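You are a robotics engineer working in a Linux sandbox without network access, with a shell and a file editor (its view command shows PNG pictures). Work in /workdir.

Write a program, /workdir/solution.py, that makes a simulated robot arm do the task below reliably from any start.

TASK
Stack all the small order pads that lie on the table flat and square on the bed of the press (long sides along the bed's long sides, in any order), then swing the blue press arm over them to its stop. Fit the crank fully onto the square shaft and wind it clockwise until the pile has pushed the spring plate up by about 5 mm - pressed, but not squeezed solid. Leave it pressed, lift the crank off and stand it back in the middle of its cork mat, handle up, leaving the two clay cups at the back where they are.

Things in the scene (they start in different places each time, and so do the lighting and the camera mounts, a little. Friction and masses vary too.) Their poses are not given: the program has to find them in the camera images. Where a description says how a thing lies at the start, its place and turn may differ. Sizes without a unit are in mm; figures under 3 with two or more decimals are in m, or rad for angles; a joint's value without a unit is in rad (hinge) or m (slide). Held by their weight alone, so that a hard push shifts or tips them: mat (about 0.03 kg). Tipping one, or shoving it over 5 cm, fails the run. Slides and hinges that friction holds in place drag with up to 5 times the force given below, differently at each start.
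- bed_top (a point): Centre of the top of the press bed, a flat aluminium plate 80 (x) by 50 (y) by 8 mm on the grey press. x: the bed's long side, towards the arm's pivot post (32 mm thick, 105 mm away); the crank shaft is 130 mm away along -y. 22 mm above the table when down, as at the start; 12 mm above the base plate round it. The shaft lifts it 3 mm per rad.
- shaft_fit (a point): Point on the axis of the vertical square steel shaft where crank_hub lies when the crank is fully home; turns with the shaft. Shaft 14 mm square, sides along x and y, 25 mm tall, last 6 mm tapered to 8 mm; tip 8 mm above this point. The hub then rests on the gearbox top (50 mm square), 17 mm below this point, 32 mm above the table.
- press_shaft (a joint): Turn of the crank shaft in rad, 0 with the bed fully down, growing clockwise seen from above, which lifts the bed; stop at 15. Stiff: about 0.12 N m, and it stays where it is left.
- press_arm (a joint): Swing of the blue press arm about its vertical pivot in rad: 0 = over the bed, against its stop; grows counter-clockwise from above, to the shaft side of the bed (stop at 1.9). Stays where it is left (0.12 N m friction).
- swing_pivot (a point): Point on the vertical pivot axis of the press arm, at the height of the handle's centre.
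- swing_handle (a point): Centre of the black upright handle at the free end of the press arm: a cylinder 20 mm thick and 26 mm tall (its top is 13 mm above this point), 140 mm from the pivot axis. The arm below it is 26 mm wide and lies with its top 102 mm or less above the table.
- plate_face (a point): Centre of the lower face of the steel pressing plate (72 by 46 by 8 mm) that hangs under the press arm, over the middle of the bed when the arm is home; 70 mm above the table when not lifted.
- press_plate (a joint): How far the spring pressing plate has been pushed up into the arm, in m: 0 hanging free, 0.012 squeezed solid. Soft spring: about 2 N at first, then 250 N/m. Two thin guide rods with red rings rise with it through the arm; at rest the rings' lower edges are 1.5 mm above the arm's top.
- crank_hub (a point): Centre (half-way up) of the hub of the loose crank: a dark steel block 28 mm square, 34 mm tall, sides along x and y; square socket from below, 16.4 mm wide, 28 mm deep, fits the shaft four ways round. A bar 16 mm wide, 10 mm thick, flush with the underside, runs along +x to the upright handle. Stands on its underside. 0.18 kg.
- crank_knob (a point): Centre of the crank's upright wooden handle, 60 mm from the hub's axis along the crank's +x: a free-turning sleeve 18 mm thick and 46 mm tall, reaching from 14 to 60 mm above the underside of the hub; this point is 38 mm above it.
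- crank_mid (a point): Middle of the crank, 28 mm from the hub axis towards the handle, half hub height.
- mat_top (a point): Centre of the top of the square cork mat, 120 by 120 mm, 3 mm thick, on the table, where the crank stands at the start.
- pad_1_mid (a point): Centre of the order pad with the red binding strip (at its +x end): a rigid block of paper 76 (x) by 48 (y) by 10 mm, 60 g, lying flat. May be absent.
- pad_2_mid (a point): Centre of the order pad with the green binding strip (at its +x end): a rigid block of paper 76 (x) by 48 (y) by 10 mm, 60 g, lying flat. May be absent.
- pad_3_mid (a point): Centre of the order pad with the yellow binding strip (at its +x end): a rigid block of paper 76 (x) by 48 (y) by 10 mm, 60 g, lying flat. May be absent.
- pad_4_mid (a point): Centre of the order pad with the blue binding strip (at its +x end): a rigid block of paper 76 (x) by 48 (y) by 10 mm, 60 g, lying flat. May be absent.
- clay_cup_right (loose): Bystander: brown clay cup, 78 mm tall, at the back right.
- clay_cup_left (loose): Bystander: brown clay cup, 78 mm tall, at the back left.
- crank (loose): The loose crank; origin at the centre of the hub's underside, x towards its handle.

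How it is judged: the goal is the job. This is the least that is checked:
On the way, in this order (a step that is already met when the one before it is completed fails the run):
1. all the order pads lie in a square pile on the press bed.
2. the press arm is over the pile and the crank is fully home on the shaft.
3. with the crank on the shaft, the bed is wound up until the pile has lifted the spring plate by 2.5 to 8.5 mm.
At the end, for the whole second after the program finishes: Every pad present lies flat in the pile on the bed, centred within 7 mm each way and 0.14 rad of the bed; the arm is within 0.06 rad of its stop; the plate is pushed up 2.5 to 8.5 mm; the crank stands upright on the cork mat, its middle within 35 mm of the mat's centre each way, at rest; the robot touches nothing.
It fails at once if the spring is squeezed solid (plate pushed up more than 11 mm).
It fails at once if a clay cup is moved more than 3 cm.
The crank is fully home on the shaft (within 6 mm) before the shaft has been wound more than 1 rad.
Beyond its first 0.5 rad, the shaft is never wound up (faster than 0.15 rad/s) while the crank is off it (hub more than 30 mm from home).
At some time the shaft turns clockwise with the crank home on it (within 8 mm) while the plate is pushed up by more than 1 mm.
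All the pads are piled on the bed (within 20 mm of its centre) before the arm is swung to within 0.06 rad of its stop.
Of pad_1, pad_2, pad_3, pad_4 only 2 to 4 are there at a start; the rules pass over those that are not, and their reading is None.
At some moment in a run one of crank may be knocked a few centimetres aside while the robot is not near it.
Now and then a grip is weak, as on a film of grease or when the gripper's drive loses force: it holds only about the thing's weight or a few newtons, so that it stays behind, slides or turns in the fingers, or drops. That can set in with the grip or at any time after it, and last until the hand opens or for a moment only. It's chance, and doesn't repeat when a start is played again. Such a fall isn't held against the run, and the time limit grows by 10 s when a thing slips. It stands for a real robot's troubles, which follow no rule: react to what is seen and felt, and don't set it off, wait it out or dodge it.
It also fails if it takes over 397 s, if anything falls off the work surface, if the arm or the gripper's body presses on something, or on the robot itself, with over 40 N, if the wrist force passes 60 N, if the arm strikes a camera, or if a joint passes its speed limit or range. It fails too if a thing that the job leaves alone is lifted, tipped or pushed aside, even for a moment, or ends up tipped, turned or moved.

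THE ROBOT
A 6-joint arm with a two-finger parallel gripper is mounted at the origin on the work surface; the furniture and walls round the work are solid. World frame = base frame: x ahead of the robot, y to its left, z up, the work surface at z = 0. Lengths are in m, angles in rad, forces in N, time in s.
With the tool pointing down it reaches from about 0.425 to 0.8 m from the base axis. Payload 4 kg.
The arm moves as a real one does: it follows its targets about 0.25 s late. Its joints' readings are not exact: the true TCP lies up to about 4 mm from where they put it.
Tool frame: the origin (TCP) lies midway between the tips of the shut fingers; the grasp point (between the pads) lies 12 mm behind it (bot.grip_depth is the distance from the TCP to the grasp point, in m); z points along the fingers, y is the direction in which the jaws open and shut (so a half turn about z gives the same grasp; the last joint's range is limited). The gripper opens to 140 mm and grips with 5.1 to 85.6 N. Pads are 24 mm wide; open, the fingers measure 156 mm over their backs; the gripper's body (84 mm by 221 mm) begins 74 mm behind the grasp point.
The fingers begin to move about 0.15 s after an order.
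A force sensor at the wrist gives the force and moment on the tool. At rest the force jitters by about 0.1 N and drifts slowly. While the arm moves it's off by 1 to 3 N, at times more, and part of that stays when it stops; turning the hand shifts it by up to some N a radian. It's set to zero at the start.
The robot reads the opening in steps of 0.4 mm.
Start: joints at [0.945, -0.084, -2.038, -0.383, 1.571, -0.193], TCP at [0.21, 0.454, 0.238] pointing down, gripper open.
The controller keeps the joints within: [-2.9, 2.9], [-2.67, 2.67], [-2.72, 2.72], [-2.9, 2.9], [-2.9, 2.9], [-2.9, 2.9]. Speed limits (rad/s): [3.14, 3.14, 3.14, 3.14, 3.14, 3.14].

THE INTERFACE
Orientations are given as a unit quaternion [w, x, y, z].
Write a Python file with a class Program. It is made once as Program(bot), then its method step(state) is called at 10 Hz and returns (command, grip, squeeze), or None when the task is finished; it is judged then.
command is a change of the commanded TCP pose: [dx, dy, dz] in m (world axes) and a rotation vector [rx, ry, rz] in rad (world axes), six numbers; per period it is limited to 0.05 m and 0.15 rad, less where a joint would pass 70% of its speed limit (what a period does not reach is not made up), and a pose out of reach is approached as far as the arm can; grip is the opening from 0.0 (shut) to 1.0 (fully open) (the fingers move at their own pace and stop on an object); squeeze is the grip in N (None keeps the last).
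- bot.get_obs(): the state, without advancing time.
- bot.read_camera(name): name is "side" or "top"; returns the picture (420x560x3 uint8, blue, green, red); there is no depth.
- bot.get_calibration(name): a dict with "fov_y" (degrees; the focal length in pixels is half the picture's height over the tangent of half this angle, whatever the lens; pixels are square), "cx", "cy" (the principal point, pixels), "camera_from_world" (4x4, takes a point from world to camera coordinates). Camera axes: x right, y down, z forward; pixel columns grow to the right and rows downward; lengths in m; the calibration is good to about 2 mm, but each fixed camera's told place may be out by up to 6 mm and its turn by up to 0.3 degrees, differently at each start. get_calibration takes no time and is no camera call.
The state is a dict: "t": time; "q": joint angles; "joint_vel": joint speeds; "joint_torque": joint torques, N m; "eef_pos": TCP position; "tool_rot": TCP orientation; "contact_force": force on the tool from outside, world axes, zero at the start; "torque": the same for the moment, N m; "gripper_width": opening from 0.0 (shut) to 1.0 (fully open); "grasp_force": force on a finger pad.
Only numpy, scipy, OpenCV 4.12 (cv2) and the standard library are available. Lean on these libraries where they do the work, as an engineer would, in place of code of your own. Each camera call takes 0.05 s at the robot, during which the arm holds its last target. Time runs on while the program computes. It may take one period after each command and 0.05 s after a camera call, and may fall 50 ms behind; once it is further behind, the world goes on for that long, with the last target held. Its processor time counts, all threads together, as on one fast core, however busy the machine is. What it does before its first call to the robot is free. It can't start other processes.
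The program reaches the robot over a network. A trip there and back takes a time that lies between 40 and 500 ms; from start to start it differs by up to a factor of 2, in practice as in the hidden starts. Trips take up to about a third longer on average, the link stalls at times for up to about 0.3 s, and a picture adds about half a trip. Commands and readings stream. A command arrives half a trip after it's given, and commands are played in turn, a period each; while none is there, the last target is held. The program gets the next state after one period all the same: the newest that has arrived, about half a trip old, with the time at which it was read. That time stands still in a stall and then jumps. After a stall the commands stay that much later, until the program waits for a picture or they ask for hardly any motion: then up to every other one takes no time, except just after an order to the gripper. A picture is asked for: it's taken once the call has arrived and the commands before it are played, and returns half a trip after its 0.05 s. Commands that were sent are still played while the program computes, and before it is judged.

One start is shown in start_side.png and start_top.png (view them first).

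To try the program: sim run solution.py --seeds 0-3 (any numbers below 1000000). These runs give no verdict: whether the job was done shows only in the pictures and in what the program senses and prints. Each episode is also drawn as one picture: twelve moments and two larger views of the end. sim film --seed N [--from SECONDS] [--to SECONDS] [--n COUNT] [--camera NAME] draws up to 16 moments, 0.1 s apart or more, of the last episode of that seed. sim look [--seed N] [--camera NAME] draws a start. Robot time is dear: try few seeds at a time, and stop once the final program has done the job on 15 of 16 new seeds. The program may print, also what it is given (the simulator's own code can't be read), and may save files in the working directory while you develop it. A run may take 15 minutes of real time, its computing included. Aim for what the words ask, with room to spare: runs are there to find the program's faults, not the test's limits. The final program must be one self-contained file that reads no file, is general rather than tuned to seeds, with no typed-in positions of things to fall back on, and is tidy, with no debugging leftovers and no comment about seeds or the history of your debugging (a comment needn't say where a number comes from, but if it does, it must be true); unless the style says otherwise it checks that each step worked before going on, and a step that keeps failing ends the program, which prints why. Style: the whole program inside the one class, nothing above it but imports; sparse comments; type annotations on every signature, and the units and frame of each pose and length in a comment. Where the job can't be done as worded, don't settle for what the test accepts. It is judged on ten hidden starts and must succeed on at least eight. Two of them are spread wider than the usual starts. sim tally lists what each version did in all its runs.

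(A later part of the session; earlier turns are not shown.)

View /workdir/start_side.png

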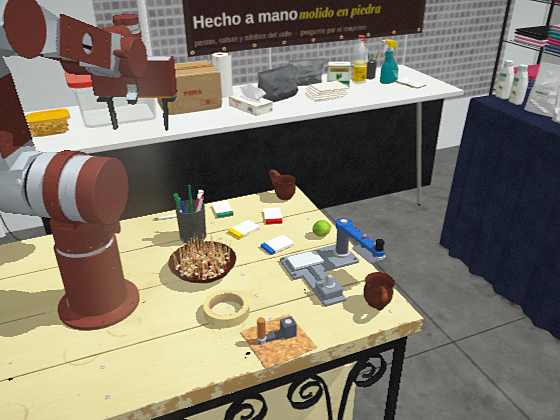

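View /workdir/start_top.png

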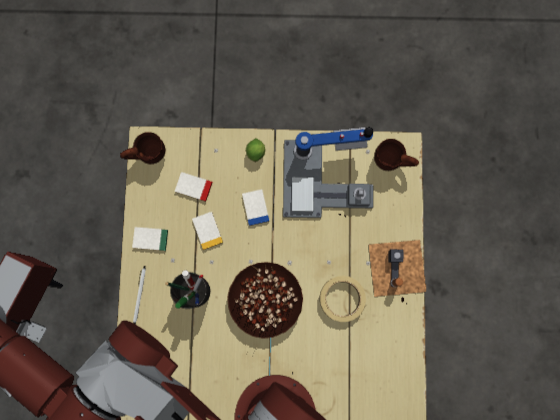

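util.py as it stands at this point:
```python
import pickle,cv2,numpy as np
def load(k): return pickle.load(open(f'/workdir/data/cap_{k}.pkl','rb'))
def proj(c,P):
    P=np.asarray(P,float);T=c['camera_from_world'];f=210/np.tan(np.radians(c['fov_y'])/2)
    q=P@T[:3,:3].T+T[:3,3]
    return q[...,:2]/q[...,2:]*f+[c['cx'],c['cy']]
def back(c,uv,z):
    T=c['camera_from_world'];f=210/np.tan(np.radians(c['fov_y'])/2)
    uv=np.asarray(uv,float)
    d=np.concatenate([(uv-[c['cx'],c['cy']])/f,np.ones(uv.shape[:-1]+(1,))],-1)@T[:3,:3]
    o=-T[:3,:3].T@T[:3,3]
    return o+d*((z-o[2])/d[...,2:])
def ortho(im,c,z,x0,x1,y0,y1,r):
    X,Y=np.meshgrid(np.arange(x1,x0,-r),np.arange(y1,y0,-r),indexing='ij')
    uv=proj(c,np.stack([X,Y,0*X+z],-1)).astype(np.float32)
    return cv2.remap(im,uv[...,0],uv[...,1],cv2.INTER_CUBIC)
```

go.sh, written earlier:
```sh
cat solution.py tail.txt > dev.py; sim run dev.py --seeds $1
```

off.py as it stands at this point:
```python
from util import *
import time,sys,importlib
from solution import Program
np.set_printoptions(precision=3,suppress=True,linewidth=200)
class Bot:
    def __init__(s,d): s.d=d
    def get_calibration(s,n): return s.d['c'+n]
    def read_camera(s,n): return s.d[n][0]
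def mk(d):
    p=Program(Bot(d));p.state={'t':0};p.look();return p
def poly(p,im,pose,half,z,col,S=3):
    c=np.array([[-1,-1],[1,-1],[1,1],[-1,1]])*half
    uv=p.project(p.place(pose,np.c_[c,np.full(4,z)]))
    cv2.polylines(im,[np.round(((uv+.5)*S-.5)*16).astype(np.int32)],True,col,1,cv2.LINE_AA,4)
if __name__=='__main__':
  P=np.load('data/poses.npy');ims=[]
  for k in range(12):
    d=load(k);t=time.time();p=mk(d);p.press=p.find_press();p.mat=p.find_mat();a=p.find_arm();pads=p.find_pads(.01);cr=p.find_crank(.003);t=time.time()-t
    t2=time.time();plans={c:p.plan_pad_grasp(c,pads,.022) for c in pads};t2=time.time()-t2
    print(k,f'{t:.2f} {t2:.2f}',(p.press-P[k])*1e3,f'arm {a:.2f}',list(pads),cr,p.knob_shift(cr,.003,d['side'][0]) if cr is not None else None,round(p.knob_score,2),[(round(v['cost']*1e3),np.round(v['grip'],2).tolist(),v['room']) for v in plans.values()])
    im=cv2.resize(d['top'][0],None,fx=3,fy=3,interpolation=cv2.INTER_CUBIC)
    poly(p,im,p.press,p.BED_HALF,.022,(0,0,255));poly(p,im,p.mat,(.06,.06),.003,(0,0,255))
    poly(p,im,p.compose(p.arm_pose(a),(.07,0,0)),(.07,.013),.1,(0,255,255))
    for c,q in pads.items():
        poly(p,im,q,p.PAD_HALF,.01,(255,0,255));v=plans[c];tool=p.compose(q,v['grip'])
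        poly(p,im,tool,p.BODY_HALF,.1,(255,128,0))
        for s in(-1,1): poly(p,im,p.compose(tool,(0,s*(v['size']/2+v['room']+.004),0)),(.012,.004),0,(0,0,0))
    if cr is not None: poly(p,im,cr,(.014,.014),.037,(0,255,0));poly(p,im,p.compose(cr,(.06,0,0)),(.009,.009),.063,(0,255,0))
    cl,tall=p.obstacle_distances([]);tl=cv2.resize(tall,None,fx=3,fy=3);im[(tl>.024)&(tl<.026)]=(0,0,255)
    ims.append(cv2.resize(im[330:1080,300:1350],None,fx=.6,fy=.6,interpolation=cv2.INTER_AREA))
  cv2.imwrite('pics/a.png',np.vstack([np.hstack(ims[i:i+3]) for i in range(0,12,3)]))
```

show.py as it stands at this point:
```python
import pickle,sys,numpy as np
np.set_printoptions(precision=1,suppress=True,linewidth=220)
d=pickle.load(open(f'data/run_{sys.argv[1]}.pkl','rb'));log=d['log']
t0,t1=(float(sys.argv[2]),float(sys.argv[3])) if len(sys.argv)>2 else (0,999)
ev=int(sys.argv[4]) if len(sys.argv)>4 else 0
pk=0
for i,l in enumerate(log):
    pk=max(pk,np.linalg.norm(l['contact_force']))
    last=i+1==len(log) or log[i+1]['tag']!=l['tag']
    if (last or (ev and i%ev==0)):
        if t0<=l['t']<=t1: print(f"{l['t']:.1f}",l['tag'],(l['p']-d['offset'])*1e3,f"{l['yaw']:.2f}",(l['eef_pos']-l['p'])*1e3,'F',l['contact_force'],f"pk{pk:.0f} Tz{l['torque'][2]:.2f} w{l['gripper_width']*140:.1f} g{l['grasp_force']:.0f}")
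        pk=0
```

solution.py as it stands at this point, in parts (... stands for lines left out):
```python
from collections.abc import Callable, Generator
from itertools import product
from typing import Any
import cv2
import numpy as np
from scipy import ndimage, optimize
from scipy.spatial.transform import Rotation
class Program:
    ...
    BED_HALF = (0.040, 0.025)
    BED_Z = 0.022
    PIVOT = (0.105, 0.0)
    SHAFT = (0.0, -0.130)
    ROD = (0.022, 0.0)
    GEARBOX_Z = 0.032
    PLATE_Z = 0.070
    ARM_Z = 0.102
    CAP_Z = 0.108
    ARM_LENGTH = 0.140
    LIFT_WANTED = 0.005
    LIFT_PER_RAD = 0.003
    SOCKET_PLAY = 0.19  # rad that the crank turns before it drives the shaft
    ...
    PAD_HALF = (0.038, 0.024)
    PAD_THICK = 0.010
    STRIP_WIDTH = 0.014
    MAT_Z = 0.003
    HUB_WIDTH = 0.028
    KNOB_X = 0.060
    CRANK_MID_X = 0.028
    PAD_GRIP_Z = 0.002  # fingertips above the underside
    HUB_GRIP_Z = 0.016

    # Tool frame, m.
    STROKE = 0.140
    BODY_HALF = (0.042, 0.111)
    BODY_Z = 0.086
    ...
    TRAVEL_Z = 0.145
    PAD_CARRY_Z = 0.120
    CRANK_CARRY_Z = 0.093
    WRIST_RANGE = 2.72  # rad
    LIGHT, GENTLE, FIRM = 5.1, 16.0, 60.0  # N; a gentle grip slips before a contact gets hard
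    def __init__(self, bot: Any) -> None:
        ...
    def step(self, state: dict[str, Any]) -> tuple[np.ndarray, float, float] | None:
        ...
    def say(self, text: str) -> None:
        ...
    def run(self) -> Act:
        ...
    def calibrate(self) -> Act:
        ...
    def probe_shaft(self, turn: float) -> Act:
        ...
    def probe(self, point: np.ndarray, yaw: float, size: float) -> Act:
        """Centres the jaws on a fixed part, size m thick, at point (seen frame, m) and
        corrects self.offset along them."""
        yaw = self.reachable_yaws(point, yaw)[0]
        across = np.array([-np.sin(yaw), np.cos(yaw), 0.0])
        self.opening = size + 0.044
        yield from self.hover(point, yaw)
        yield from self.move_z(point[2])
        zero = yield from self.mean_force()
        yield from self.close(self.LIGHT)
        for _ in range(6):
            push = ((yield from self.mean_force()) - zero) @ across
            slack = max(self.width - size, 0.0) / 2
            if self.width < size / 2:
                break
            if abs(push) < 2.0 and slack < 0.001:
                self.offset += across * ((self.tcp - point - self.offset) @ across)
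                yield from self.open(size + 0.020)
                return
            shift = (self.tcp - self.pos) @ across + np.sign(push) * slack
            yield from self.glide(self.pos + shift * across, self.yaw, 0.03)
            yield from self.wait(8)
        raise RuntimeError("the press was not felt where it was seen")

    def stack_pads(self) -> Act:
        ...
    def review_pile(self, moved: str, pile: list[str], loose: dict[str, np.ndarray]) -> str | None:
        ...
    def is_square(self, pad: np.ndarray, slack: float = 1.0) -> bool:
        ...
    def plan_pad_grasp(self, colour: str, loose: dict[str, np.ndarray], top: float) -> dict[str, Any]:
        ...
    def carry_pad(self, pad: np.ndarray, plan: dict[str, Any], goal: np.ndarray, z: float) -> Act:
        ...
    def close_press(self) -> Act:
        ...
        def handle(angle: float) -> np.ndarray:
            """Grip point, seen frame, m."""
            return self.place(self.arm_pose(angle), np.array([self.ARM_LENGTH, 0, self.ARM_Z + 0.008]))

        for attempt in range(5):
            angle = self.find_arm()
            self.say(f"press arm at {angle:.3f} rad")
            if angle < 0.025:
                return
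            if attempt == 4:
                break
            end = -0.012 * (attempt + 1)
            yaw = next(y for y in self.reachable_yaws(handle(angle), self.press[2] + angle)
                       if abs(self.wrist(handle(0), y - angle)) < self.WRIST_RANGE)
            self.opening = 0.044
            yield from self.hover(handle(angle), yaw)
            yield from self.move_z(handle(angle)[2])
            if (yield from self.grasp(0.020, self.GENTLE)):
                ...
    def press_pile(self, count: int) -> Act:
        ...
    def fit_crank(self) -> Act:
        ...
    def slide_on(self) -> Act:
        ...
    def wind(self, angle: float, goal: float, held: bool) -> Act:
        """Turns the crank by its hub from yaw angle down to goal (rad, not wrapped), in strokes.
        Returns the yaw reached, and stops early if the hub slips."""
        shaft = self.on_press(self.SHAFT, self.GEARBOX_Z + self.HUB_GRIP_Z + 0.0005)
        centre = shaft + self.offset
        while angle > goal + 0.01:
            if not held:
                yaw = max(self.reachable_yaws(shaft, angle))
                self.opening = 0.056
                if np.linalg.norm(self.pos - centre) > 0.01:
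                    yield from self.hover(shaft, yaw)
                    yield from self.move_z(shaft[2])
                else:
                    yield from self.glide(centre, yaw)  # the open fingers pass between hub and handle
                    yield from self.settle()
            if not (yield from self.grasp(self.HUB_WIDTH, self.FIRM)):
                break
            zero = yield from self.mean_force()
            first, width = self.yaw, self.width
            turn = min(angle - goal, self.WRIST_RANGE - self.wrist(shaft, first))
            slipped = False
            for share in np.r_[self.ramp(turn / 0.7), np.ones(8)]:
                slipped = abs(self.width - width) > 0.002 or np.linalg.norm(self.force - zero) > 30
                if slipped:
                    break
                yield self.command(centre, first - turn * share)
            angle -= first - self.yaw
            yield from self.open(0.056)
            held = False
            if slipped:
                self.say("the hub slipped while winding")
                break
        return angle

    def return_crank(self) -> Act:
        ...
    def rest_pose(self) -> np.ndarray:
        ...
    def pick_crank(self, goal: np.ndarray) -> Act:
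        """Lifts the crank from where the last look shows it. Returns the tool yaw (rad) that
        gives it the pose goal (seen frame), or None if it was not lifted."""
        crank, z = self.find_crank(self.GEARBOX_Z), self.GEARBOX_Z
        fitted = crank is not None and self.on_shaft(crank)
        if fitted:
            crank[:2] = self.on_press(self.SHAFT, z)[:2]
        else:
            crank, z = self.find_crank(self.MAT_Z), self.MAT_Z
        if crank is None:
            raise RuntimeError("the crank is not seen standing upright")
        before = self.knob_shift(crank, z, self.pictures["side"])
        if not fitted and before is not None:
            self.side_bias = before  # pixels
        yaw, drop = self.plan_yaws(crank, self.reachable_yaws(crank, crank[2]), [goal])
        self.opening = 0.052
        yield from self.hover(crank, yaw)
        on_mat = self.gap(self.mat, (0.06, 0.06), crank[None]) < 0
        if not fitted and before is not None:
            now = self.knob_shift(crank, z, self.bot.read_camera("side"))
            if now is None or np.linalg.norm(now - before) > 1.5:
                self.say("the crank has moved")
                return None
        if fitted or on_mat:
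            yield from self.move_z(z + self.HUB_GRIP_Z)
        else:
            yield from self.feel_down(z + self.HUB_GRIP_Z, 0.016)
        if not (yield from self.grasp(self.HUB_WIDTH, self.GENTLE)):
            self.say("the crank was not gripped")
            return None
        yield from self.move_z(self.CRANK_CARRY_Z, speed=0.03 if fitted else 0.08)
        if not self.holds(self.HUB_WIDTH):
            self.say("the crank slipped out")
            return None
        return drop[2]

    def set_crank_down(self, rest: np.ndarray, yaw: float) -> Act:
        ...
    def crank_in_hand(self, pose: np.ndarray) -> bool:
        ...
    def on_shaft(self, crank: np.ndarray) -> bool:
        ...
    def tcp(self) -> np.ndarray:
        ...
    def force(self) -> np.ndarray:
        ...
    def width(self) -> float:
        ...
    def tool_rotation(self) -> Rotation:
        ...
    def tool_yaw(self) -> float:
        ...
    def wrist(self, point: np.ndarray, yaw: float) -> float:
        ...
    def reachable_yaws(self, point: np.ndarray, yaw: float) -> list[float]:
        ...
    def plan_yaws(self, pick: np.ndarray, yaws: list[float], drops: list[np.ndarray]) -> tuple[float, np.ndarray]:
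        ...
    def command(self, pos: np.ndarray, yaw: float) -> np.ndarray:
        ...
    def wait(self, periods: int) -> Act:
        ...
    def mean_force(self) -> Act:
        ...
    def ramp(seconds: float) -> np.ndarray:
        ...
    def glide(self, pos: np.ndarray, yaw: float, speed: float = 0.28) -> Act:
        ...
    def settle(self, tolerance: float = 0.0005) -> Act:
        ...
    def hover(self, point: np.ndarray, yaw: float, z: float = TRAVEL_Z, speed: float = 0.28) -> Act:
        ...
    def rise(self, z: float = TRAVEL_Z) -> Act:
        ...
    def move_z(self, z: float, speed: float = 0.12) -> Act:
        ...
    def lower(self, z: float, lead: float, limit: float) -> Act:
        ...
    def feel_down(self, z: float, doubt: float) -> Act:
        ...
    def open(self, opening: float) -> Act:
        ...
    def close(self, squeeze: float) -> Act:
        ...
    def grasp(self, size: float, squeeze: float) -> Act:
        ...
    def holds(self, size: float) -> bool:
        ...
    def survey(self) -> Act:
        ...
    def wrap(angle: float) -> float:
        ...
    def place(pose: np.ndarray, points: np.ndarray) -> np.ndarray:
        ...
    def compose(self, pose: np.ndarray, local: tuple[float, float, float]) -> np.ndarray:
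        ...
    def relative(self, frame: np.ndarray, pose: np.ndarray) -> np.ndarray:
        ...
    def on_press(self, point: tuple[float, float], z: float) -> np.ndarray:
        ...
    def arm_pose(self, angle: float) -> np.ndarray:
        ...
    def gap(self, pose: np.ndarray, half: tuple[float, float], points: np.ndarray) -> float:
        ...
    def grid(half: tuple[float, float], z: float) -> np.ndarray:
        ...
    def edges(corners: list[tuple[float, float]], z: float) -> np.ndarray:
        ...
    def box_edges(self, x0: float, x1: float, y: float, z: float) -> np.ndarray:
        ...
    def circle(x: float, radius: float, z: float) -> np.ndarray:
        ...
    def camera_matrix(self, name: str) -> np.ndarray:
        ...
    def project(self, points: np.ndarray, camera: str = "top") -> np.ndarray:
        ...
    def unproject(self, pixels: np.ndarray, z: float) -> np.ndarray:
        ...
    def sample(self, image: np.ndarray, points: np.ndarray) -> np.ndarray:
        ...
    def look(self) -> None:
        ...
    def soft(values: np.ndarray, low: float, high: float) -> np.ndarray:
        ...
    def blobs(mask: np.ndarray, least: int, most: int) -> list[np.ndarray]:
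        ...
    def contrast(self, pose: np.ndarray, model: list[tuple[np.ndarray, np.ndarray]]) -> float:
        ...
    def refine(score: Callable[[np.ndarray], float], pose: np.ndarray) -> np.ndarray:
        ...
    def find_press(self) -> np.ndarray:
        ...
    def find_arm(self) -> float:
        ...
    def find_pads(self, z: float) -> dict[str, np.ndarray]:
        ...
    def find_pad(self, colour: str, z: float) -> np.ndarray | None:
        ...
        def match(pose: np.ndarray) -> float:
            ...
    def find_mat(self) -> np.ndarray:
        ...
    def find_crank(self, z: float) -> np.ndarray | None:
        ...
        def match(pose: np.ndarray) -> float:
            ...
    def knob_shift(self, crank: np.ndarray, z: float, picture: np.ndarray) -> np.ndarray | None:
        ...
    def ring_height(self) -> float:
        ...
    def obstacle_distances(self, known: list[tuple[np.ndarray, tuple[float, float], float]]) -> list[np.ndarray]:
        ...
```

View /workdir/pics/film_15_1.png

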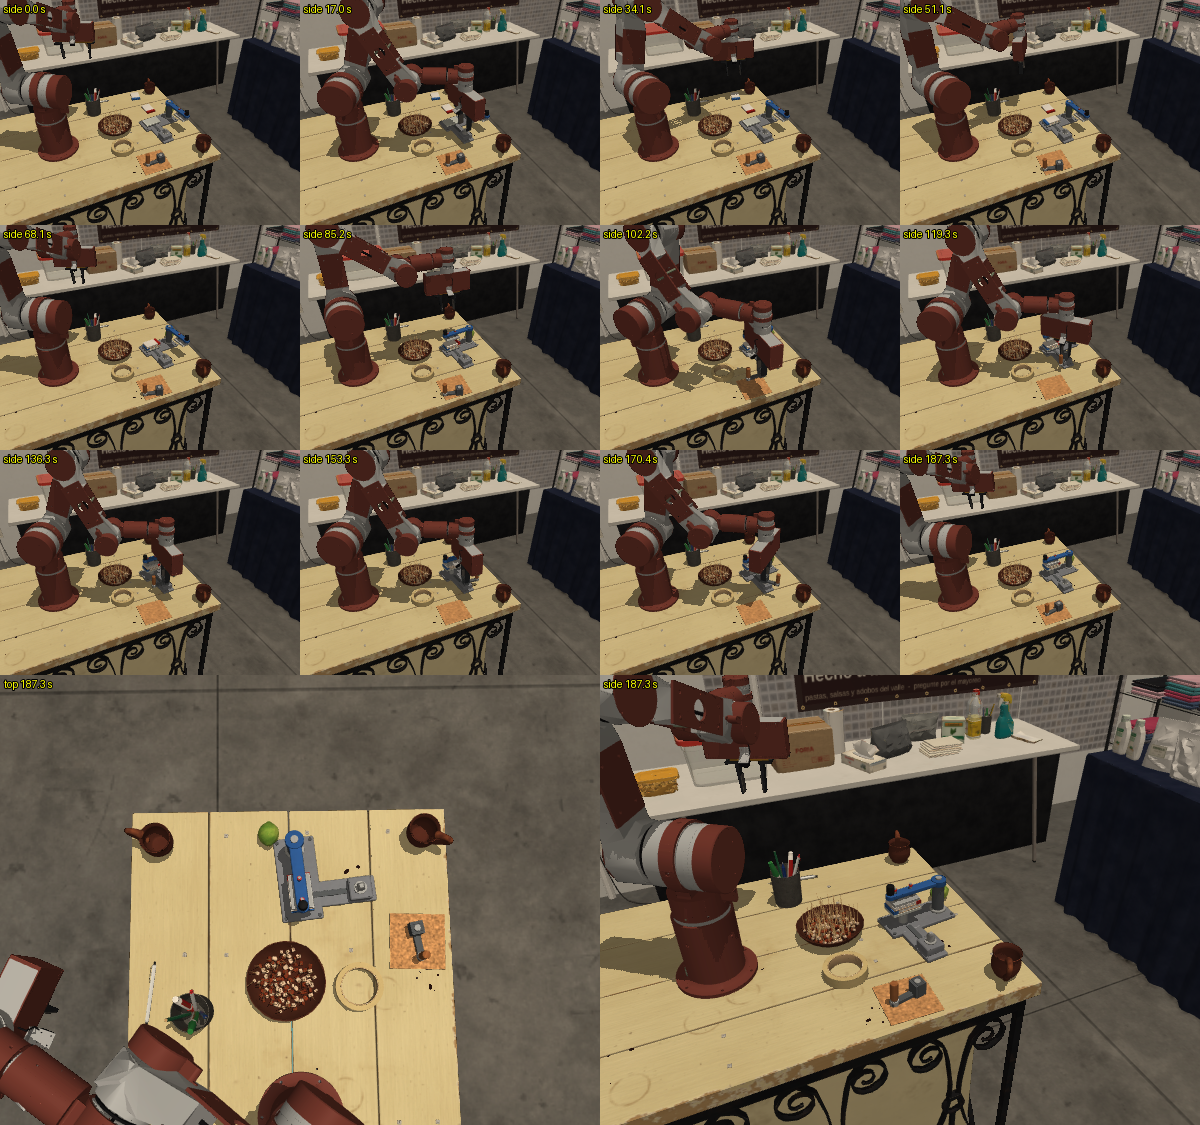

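```bash
cd /workdir; cat > ed.py <<'E'
s=open('/workdir/solution.py').read()
def rep(a,b):
    global s
    assert s.count(a)==1,(s.count(a),a)
    s=s.replace(a,b)
def between(a,b,new):
    global s
    i=s.index(a);j=s.index(b,i);s=s[:i]+new+s[j:]
def save(): open('/workdir/solution.py','w').write(s)
E
python3 - <<'E'
from ed import *
rep('''            if abs(push) < 2.0 and slack < 0.001:
''','''            bend = (self.tcp - self.pos) @ across
            if slack < 0.0005 and abs(bend) < 0.001:
''')
rep("shift = (self.tcp - self.pos) @ across + np.sign(push) * slack","shift = bend + np.sign(push) * slack")
rep("self.grasp(0.020, self.GENTLE)","self.grasp(0.020, self.LIGHT + 2)")
rep("PAD_GRIP_Z = 0.002","PAD_GRIP_Z = 0.003")
rep('''        while angle > goal + 0.01:
            if not held:
''','''        while angle > goal + 0.2:
            if not held:
                angle += self.SOCKET_PLAY / 2  # within its play the jaws can square the hub freely
''')
rep('''            crank[:2] = self.on_press(self.SHAFT, z)[:2]
''','''            crank = np.r_[self.on_press(self.SHAFT, z)[:2], crank[2] + self.SOCKET_PLAY / 2]
''')
save()
E
sed -i "s/p.state={'t':0};/p.state={'t':0};p.wrist_bias=-.194;/" off.py; python3 off.py | sed -n 7,9p;  time sh go.sh 0,2,3,4
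```

```text
6 0.50 0.12 [ 0.129 -0.231 10.294] arm 1.54 ['red', 'yellow'] [ 0.369 -0.284 -2.817] [-0.25 -4.75] 0.69 [(-9, [0.02, 0.0, 0.0], 0.009), (-18, [0, 0, 0], 0.009)]
7 0.58 0.19 [ 0.179 -0.147 17.102] arm 1.35 ['red', 'green', 'blue'] [ 0.344 -0.267  1.223] [-3.  -0.5] 0.75 [(-17, [0, 0, 0], 0.009), (-17, [0, 0, 0], 0.009), (-18, [0, 0, 0], 0.009)]
8 0.58 0.11 [ 0.456 -0.288 -0.99 ] arm 1.50 ['red', 'yellow'] [ 0.327 -0.306  1.845] [2.25 1.5 ] 0.74 [(-7, [0.02, 0.0, 0.0], 0.009), (-17, [0, 0, 0], 0.009)]
seed 0: ran (193.52 s, 0.65 s of it while the program computed)
  peaks (forces smoothed over 0.04 s; joint_speed as a share of its limit): {'wrist_N': 20.91, 'joint_speed': 0.44}
  printed:
    log 1868
    [ 31.6 s] camera to robot offset [-5.1  0.1 -2.2] mm
    [ 49.8 s] yellow pad is [-1.3  0.7] mm, 0.01 rad off the bed
    [ 68.4 s] green pad is [-0.7  0.9] mm, -0.01 rad off the bed
    [ 86.8 s] blue pad is [-1.8  0.6] mm, 0.00 rad off the bed
    [ 86.8 s] press arm at 1.412 rad
    [103.1 s] press arm at 0.004 rad
    [125.1 s] knob [-3.25  1.25] [-2.25  0.75]
    [137.6 s] knob [-3.    1.25] [-2.25  0.75]
    [137.6 s] crank is home on the shaft
    [165.2 s] plate lifted 4.7 mm by the turns, 5.1 mm by its ring
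    [165.2 s] crank is [106.  66.] mm off the mat's centre
    [190.7 s] crank is [-1.  1.] mm off the mat's centre
    [190.7 s] done
seed 2: ran (196.58 s, 0.69 s of it while the program computed)
  peaks (forces smoothed over 0.04 s; joint_speed as a share of its limit): {'wrist_N': 20.59, 'joint_speed': 0.59}
  printed:
    log 3838
    [ 31.4 s] camera to robot offset [-7.6 -1.3 -2.2] mm
    [ 50.2 s] yellow pad is [-3.6  0.7] mm, -0.01 rad off the bed
    [ 69.1 s] green pad is [-0.8  0.6] mm, 0.01 rad off the bed
    [ 88.6 s] red pad is [3.4 0.6] mm, -0.01 rad off the bed
    [ 88.6 s] press arm at 1.734 rad
    [105.9 s] press arm at 0.004 rad
    [128.1 s] knob [-2.5 -1.5] [-1.5  -2.25]
    [141.0 s] knob [-2.5  -1.75] [-1.5  -2.25]
    [141.0 s] crank is home on the shaft
    [168.8 s] plate lifted 4.9 mm by the turns, 5.2 mm by its ring
    [168.8 s] crank is [ 84. -99.] mm off the mat's centre
    [193.7 s] crank is [1. 1.] mm off the mat's centre
    [193.7 s] done
seed 3: ran (183.93 s, 0.45 s of it while the program computed)
  peaks (forces smoothed over 0.04 s; joint_speed as a share of its limit): {'wrist_N': 20.71, 'joint_speed': 0.52}
  printed:
    log 9587
    [ 30.3 s] camera to robot offset [-1.8  5.4 -2. ] mm
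    [ 47.7 s] red pad is [-1.   0.8] mm, 0.00 rad off the bed
    [ 66.8 s] yellow pad is [2.1 0.7] mm, 0.01 rad off the bed
    [ 66.8 s] press arm at 1.650 rad
    [ 82.7 s] press arm at -0.004 rad
    [102.8 s] knob [-0.75 -0.5 ] [ 0.5  -2.25]
    [114.8 s] knob [-0.25 -0.5 ] [ 0.5  -2.25]
    [114.8 s] crank is home on the shaft
    [154.1 s] plate lifted 4.7 mm by the turns, 5.4 mm by its ring
    [154.1 s] crank is [ 138. -120.] mm off the mat's centre
    [181.2 s] crank is [0. 0.] mm off the mat's centre
    [181.2 s] done
seed 4: ran (209.55 s, 0.57 s of it while the program computed)
  peaks (forces smoothed over 0.04 s; joint_speed as a share of its limit): {'wrist_N': 18.59, 'joint_speed': 0.52}
  printed:
    log 7247
    [ 33.4 s] camera to robot offset [ 4.4 -1.4 -2.3] mm
    [ 51.8 s] blue pad is [-1.5  0.6] mm, 0.01 rad off the bed
    [ 70.9 s] red pad is [-1.2  0.6] mm, -0.00 rad off the bed
    [ 90.1 s] yellow pad is [-2.3  0.7] mm, -0.01 rad off the bed
    [110.0 s] green pad is [0.6 0.5] mm, -0.00 rad off the bed
    [110.0 s] press arm at 1.606 rad
    [127.5 s] press arm at 0.000 rad
    [148.6 s] knob [2.75 0.75] [2.25 0.  ]
    [162.2 s] knob [2.75 0.75] [2.25 0.  ]
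    [162.2 s] crank is home on the shaft
    [177.8 s] plate lifted 4.7 mm by the turns, 5.9 mm by its ring
    [177.8 s] crank is [  99. -169.] mm off the mat's centre
    [206.6 s] crank is [2. 1.] mm off the mat's centre
    [206.6 s] done
seed 0 drawn, picture: /workdir/pics/film_19_0.png
seed 2 drawn, picture: /workdir/pics/film_19_2.png
seed 3 drawn, picture: /workdir/pics/film_19_3.png
seed 4 drawn, picture: /workdir/pics/film_19_4.png
4 run

real	5m28.217s
user	0m0.041s
sys	0m0.021s
```

```bash
cd /workdir; cat > endv.py <<'E'
from util import *
import sys
rows=[]
for n in sys.argv[1:]:
    d=pickle.load(open(f'data/run_{n}.pkl','rb'));pr=d['press']
    top=[p for p in d['pics'] if p[1]=='top'];side=[p for p in d['pics'] if p[1]=='side']
    def crop(im,c,P,h,w=None):
        return cv2.resize(cv2.getRectSubPix(im,(2*h,2*h),tuple(np.round(proj(c,P))+.5)),(300,300),interpolation=cv2.INTER_CUBIC)
    near=[p for p in side if p[3][1]<0]
    pile=[p for p in top if True]
    r=[crop(top[-1][2],d['ctop'],[pr[0]-.05,pr[1]-.12,.03],85),crop(top[-4][2],d['ctop'],[*pr[:2],.04],32),crop(side[-1][2],d['cside'],[*pr[:2],.07],32)]
    r+=[crop(p[2],d['cside'],p[3]*[1,1,.5],50) for p in near[:3]]
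    r+=[r[0]*0]*(6-len(r))
    rows.append(np.hstack(r))
cv2.imwrite('pics/a.png',np.vstack(rows))
E
python3 endv.py 1868 3838 9587 7247 6235; for n in 1868 3838 9587 7247; do python3 show.py $n | grep -e "lower " -e "wind " -e "close_press " -e wind/grasp/close/wait| grep -v carry; done
```

View /workdir/pics/a.png

```text
30.8 calibrate/lower [ 464.  -184.5   32. ] -0.12 [0. 0. 0.] F [-1.3 -0.4  5.3] pk5 Tz0.05 w32.0 g3
98.1 close_press [444.8 -49.7 110. ] -0.13 [ -0.9 -29.    0.3] F [ 3.7 -3.  -3.7] pk6 Tz0.00 w19.7 g7
135.0 press_pile/fit_crank/slide_on/lower [ 463.7 -184.5   47.9] 1.45 [ 1.  -0.6  0. ] F [-2.   1.5  7.5] pk8 Tz-0.03 w27.9 g16
138.8 press_pile/wind/grasp/close/wait [ 463.7 -184.5   48.5] 1.45 [-0. -0. -0.] F [-0.8  0.2 -1.5] pk2 Tz0.00 w27.5 g60
146.7 press_pile/wind [ 463.7 -184.5   48.5] -3.29 [0.  0.1 0. ] F [-1.9 -2.5 -3.6] pk5 Tz0.11 w27.5 g60
152.9 press_pile/wind/grasp/close/wait [ 463.7 -184.5   48.5] -0.06 [-0.  -0.1  0. ] F [ 1.9 -1.8  0. ] pk3 Tz-0.03 w27.5 g60
158.6 press_pile/wind [ 463.7 -184.5   48.5] -3.26 [ 0.  0. -0.] F [-2.3 -3.3 -0.9] pk5 Tz0.14 w27.9 g15
184.5 return_crank/set_crank_down/lower [ 367.8 -259.4   18.9] 0.13 [ 0.7 -0.7  0. ] F [-0.2  1.   7.9] pk8 Tz-0.07 w29.4 g15
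30.6 calibrate/lower [ 472.9 -196.9   32.1] -0.10 [ 0. -0.  0.] F [-3.3  0.7  4.1] pk5 Tz0.04 w32.0 g2
100.9 close_press [450.8 -63.3 110. ] -0.11 [  0.1 -24.4   0.7] F [ 10.2  -2.2 -12.2] pk16 Tz-0.00 w19.7 g7
138.3 press_pile/fit_crank/slide_on/lower [ 472.7 -197.8   47.9] 1.47 [ 0.8 -0.5  0. ] F [-0.9  1.2  4.9] pk5 Tz0.01 w28.3 g16
142.2 press_pile/wind/grasp/close/wait [ 472.7 -197.8   48.5] 1.47 [ 0.   0.1 -0. ] F [ 0.3  0.1 -2.1] pk2 Tz0.01 w27.5 g59
150.3 press_pile/wind [ 472.7 -197.8   48.5] -3.31 [-0.3  0.1 -0.1] F [-6.6  4.9  3.7] pk10 Tz0.15 w27.5 g59
156.3 press_pile/wind/grasp/close/wait [ 472.7 -197.8   48.5] -0.07 [-0.1 -0.1 -0. ] F [-0.8 -0.4  0.1] pk1 Tz-0.01 w27.9 g60
162.1 press_pile/wind [ 472.7 -197.8   48.5] -3.24 [0.1 0.1 0. ] F [-0.7  0.9  1.2] pk5 Tz0.19 w27.9 g60
187.6 return_crank/set_crank_down/lower [ 364.9 -262.2   19.1] 0.12 [ 0.7 -0.8  0. ] F [-2.7  2.6  8.6] pk9 Tz-0.06 w29.7 g15
29.5 calibrate/lower [ 428.3 -151.4   32. ] 0.02 [ 0. -0.  0.] F [-2.4  0.5  3.9] pk5 Tz0.05 w32.0 g2
77.8 close_press [390.4 -20.3 110. ] 0.01 [  2.7 -24.5   0.4] F [ 4.7 -1.9 -7.5] pk9 Tz-0.06 w19.7 g7
112.3 press_pile/fit_crank/slide_on/lower [ 427.4 -151.2   47.8] 1.59 [ 0.9 -0.5  0. ] F [-1.4  1.2  5.6] pk6 Tz0.00 w27.9 g16
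116.0 press_pile/wind/grasp/close/wait [ 427.4 -151.2   48.5] 1.59 [ 0.   0.1 -0. ] F [ 0.2  0.3 -2. ] pk2 Tz0.01 w27.5 g60
124.1 press_pile/wind [ 427.4 -151.2   48.5] -3.25 [0.7 0.1 0.4] F [ 4.8 -3.1 -8. ] pk10 Tz0.14 w27.5 g60
129.9 press_pile/wind/grasp/close/wait [ 427.4 -151.2   48.5] -0.02 [-0.  -0.1 -0. ] F [ 0.4 -0.5 -0.1] pk1 Tz0.00 w27.9 g59
135.8 press_pile/wind [ 427.4 -151.2   48.5] -3.25 [-0.1  0.   0. ] F [-4.3  1.6  5.4] pk8 Tz0.18 w27.9 g59
141.8 press_pile/wind/grasp/close/wait [ 427.4 -151.2   48.5] -0.02 [-0.1  0.1 -0.1] F [ 0.5 -0.3 -0.4] pk1 Tz0.01 w27.9 g59
147.6 press_pile/wind [ 427.4 -151.2   48.5] -3.25 [-0.1  0.1 -0.1] F [-1.9  0.9  0.2] pk4 Tz0.15 w27.9 g59
174.0 return_crank/set_crank_down/lower [ 348.6 -275.7   19. ] -3.07 [ 0.5 -0.5  0. ] F [-2.6  3.3  8.3] pk9 Tz-0.05 w29.7 g15
32.5 calibrate/lower [ 472.6 -195.3   32.1] -0.11 [0. 0. 0.] F [-2.3  2.4  2.7] pk4 Tz0.03 w32.0 g2
122.3 close_press [451.9 -60.7 110. ] -0.12 [ -0.3 -30.5   0.6] F [ 7.6 -2.1 -6.6] pk10 Tz0.09 w19.7 g7
159.6 press_pile/fit_crank/slide_on/lower [ 473.2 -195.4   47.7] 1.46 [ 0.8 -0.5  0. ] F [-0.8  0.4  5. ] pk5 Tz-0.02 w27.9 g16
163.5 press_pile/wind/grasp/close/wait [ 473.2 -195.4   48.5] 1.46 [ 0.   0.1 -0. ] F [ 0.4 -0.4 -2.3] pk2 Tz0.00 w27.5 g60
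171.1 press_pile/wind [ 473.2 -195.4   48.5] -3.06 [-0.3 -0.   0. ] F [-3.6  3.3  2.8] pk8 Tz0.14 w27.5 g60
199.1 return_crank/set_crank_down/lower [ 353.3 -267.1   19.2] -3.05 [ 0.7 -0.7  0. ] F [0.2 2.1 7.6] pk8 Tz-0.06 w29.4 g15
```

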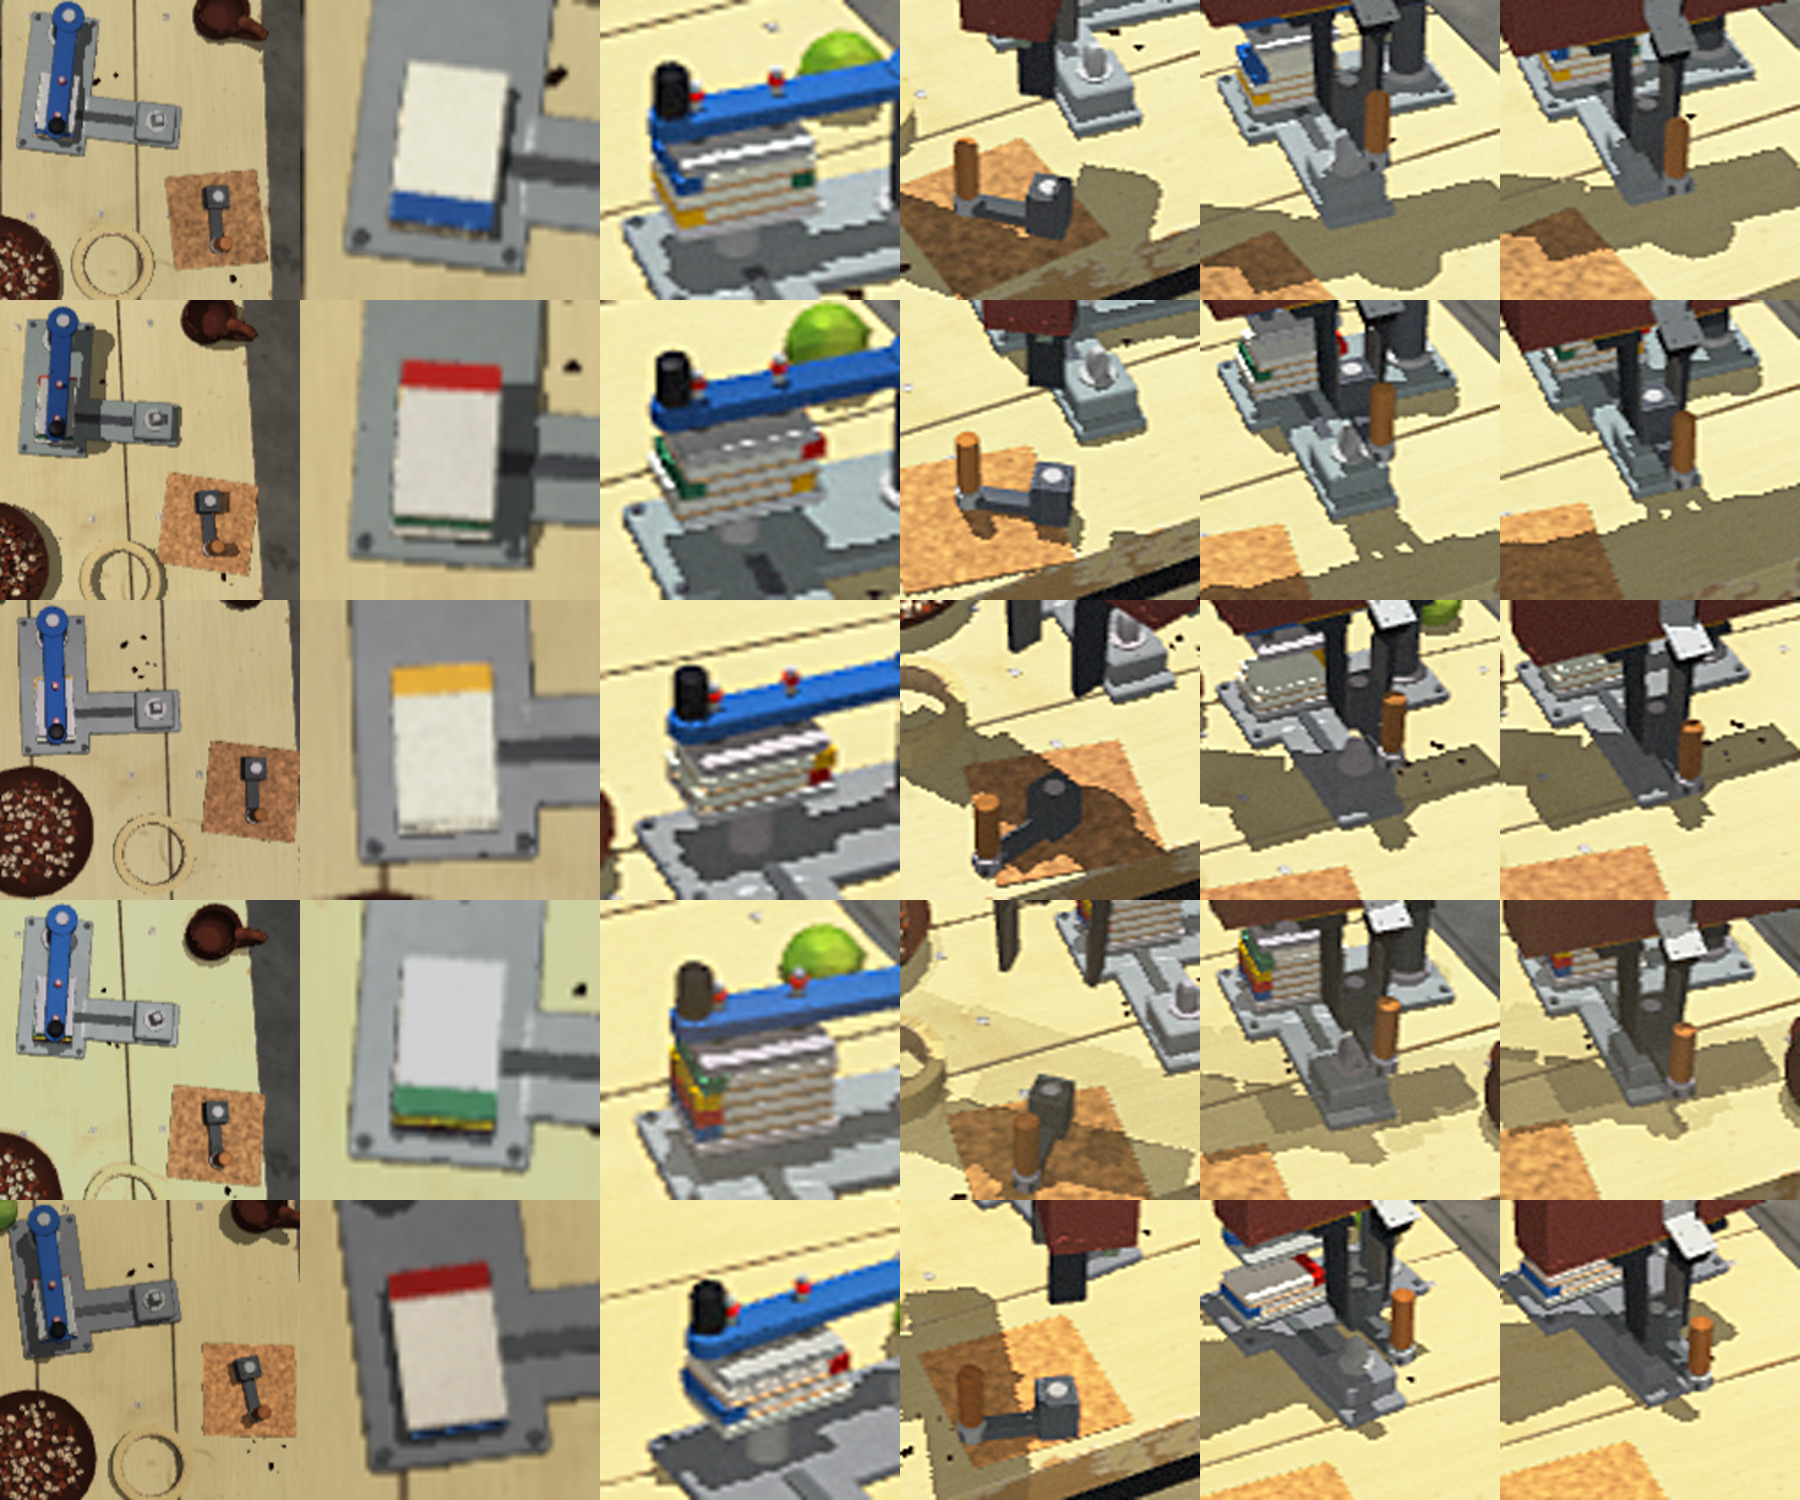

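```bash
cd /workdir; cat > weak.py <<'E'
import pickle,sys,numpy as np
for n in sys.argv[1:]:
    log=pickle.load(open(f'data/run_{n}.pkl','rb'))['log'];c=0;on=False;grips=0
    for l in log:
        c=c+1 if l['op']==0 else 0
        grips+=c==1
        w=c>14 and l['grasp_force']<.6*l['sq']
        if w and not on: print(n,f"{l['t']:.1f}",l['tag'],f"g{l['grasp_force']:.1f}/{l['sq']} w{l['gripper_width']*140:.1f}")
        on=w
    print(n,'grips',grips)
E
python3 weak.py 1868 3838 9587 7247 6235; python3 show.py 1868 155 159.5 2
cat > kn.py <<'E'
from off import *
def shift(p,crank,z,pic,whole,mode):
    zoom,reach=4,12
    parts=[(np.vstack([p.circle(.06,.009,z+h) for h in(.014,.06)]),1.)]
    if whole: parts=[(np.vstack([p.grid((.014,.014),z+h) for h in(0,.034)]),-1.),(np.vstack([p.grid((.028,.008),z+h)+(.04,0,0) for h in(0,.01)]),-1.)]+parts
    o=[p.project(p.place(crank,a),'side') for a,_ in parts];al=np.vstack(o)
    corner=np.floor(al.min(0))-3;size=(np.ceil(al.max(0))+4-corner).astype(int)
    t=np.zeros(size[::-1]*zoom,np.float32)
    for a,(_,v) in zip(o,parts): cv2.fillConvexPoly(t,cv2.convexHull(np.round((a-corner+.5)*zoom-.5).astype(np.int32)),v)
    patch=cv2.getRectSubPix(pic,tuple(size+2*reach),tuple(corner+(size-1)/2))
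    b,g,r=cv2.split(np.log(patch.astype(np.float32)+15))
    w=np.clip(np.minimum(r-g,g-b),.1,.6) if mode==0 else np.clip(r-b,-.1,1.3)
    sc=cv2.matchTemplate(cv2.resize(w,None,fx=zoom,fy=zoom),t,cv2.TM_CCOEFF_NORMED);_,s,_,wh=cv2.minMaxLoc(sc)
    return np.r_[np.array(wh)/zoom-reach,round(s,2)]
for n in sys.argv[1:]:
    d=pickle.load(open(f'data/run_{n}.pkl','rb'));P=d['pics']
    i=[k for k,q in enumerate(P) if q[1]=='side' and q[3][1]<0][0]
    p=mk(dict(d,top=[P[i-2][2]],side=[P[i-1][2]]));p.press=d['press'];p.mat=p.find_mat();cr=p.find_crank(.003)
    seat=np.r_[p.on_press(p.SHAFT,0)[:2],p.press[2]-np.pi/2]
    for mode in(0,1):
        print(n,mode,*[shift(p,cr,.003,P[k][2],1,mode) for k in(i-1,i)],'|',*[shift(p,seat,P[k][3][2]-d['offset'][2]-.016,P[k][2],0,mode) for k in(i+1,i+2)])
E
python3 kn.py 1868 3838 9587 7247 6235
```

```text
1868 137.6 press_pile/wind/grasp/close g15.9/60.0 w27.9
1868 154.0 press_pile/wind g15.2/60.0 w27.9
1868 grips 10
3838 141.0 press_pile/wind/grasp/close g15.8/60.0 w27.9
3838 grips 10
9587 114.8 press_pile/wind/grasp/close g15.8/60.0 w27.9
9587 grips 10
7247 162.2 press_pile/wind/grasp/close g16.0/60.0 w27.9
7247 grips 10
6235 115.4 press_pile/wind/grasp/close g16.0/60.0 w27.9
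6235 153.6 press_pile/wind g13.9/60.0 w27.9
6235 grips 11
155.1 press_pile/wind [ 463.7 -184.5   48.5] -1.35 [-0.1  0.  -0.1] F [ 1.7 -3.3 -0.1] pk4 Tz0.11 w27.9 g15
155.4 press_pile/wind [ 463.7 -184.5   48.5] -1.56 [-0.1  0.1 -0.1] F [ 1.5 -4.1 -0.7] pk4 Tz0.12 w27.9 g15
155.6 press_pile/wind [ 463.7 -184.5   48.5] -1.76 [-0.1  0.1 -0.1] F [ 1.1 -4.1  0.1] pk4 Tz0.13 w27.9 g15
155.8 press_pile/wind [ 463.7 -184.5   48.5] -1.97 [-0.1  0.1 -0.1] F [ 0.7 -4.4 -0.1] pk4 Tz0.13 w27.9 g15
155.9 press_pile/wind [ 463.7 -184.5   48.5] -2.17 [-0.1  0.1 -0.1] F [ 0.7 -4.9  0.2] pk5 Tz0.10 w27.9 g15
156.2 press_pile/wind [ 463.7 -184.5   48.5] -2.37 [-0.1  0.1 -0.1] F [ 0.1 -4.9 -0.2] pk5 Tz0.11 w27.9 g15
156.4 press_pile/wind [ 463.7 -184.5   48.5] -2.55 [-0.1  0.1 -0.1] F [-0.1 -5.4 -0.6] pk5 Tz0.11 w27.9 g15
156.6 press_pile/wind [ 463.7 -184.5   48.5] -2.72 [-0.   0.1 -0.1] F [ 0.1 -5.4 -0.6] pk5 Tz0.12 w27.9 g15
156.8 press_pile/wind [ 463.7 -184.5   48.5] -2.87 [-0.   0.1 -0.1] F [-0.5 -4.7 -0.3] pk5 Tz0.12 w27.9 g15
156.9 press_pile/wind [ 463.7 -184.5   48.5] -3.01 [ 0.   0.1 -0. ] F [-0.6 -4.5 -0.3] pk5 Tz0.13 w27.9 g15
157.2 press_pile/wind [ 463.7 -184.5   48.5] -3.11 [ 0.   0.1 -0. ] F [-1.1 -5.1 -0.8] pk5 Tz0.13 w27.9 g15
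157.4 press_pile/wind [ 463.7 -184.5   48.5] -3.19 [ 0.   0.1 -0. ] F [-1.3 -4.3 -1.1] pk5 Tz0.14 w27.9 g15
157.6 press_pile/wind [ 463.7 -184.5   48.5] -3.24 [ 0.   0.1 -0. ] F [-1.2 -4.4 -0.6] pk5 Tz0.12 w27.9 g15
157.8 press_pile/wind [ 463.7 -184.5   48.5] -3.26 [ 0.  0. -0.] F [-2.2 -3.6 -1.1] pk5 Tz0.13 w27.9 g15
158.0 press_pile/wind [ 463.7 -184.5   48.5] -3.26 [ 0.  0. -0.] F [-2.4 -3.8 -0.9] pk5 Tz0.14 w27.9 g15
158.2 press_pile/wind [ 463.7 -184.5   48.5] -3.26 [ 0.  0. -0.] F [-2.9 -3.6 -1.1] pk5 Tz0.14 w27.9 g15
158.4 press_pile/wind [ 463.7 -184.5   48.5] -3.26 [ 0.  0. -0.] F [-2.3 -3.4 -1. ] pk5 Tz0.14 w27.9 g15
158.6 press_pile/wind [ 463.7 -184.5   48.5] -3.26 [ 0.  0. -0.] F [-2.3 -3.3 -0.9] pk4 Tz0.14 w27.9 g15
158.8 press_pile/wind/open [ 463.7 -184.5   48.5] -3.26 [ 0.  0. -0.] F [-2.3 -3.4 -0.8] pk4 Tz0.14 w27.9 g15
159.0 press_pile/wind/open [ 463.7 -184.5   48.5] -3.26 [ 0.  0. -0.] F [-2.3 -3.2 -0.7] pk4 Tz0.14 w27.9 g15
159.2 press_pile/wind/open [ 463.7 -184.5   48.5] -3.26 [ 0.  0. -0.] F [-2.2 -3.3 -0.7] pk4 Tz0.13 w27.9 g15
159.4 press_pile/wind/open [ 463.7 -184.5   48.5] -3.26 [-0.2  0.2 -0.2] F [-3.2 -2.6 -0.2] pk4 Tz-0.03 w45.0 g0
1868 0 [-2.25  1.25  0.61] [-2.25  1.25  0.62] | [-3.25  1.25  0.89] [-3.    1.25  0.88]
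1868 1 [-2.5   1.    0.76] [-2.5   1.    0.78] | [-3.25  1.25  0.87] [-2.75  1.    0.85]
3838 0 [-1.25 -2.    0.57] [-1.25 -2.    0.57] | [-2.5 -1.5  0.9] [-2.5  -1.5   0.89]
3838 1 [-1.5  -2.    0.75] [-1.5  -2.    0.76] | [-2.5  -1.75  0.86] [-2.   -2.    0.85]
9587 0 [ 0.5  -1.5   0.62] [ 0.5  -1.5   0.67] | [-0.75 -0.5   0.88] [-0.25 -0.5   0.89]
9587 1 [ 0.25 -1.5   0.77] [ 0.25 -1.5   0.82] | [-0.5  -0.5   0.84] [ 0.   -1.    0.82]
7247 0 [2.5  0.5  0.64] [2.5  0.75 0.66] | [2.75 0.75 0.88] [2.75 0.75 0.89]
7247 1 [2.5  0.5  0.71] [2.5  0.75 0.75] | [3.   0.75 0.82] [3.25 0.25 0.82]
6235 0 [5.25 3.   0.81] [5.25 3.   0.8 ] | [5.   2.5  0.91] [5.   2.5  0.91]
6235 1 [5.   3.   0.85] [5.   3.25 0.84] | [5.   2.5  0.85] [5.25 2.   0.85]
```

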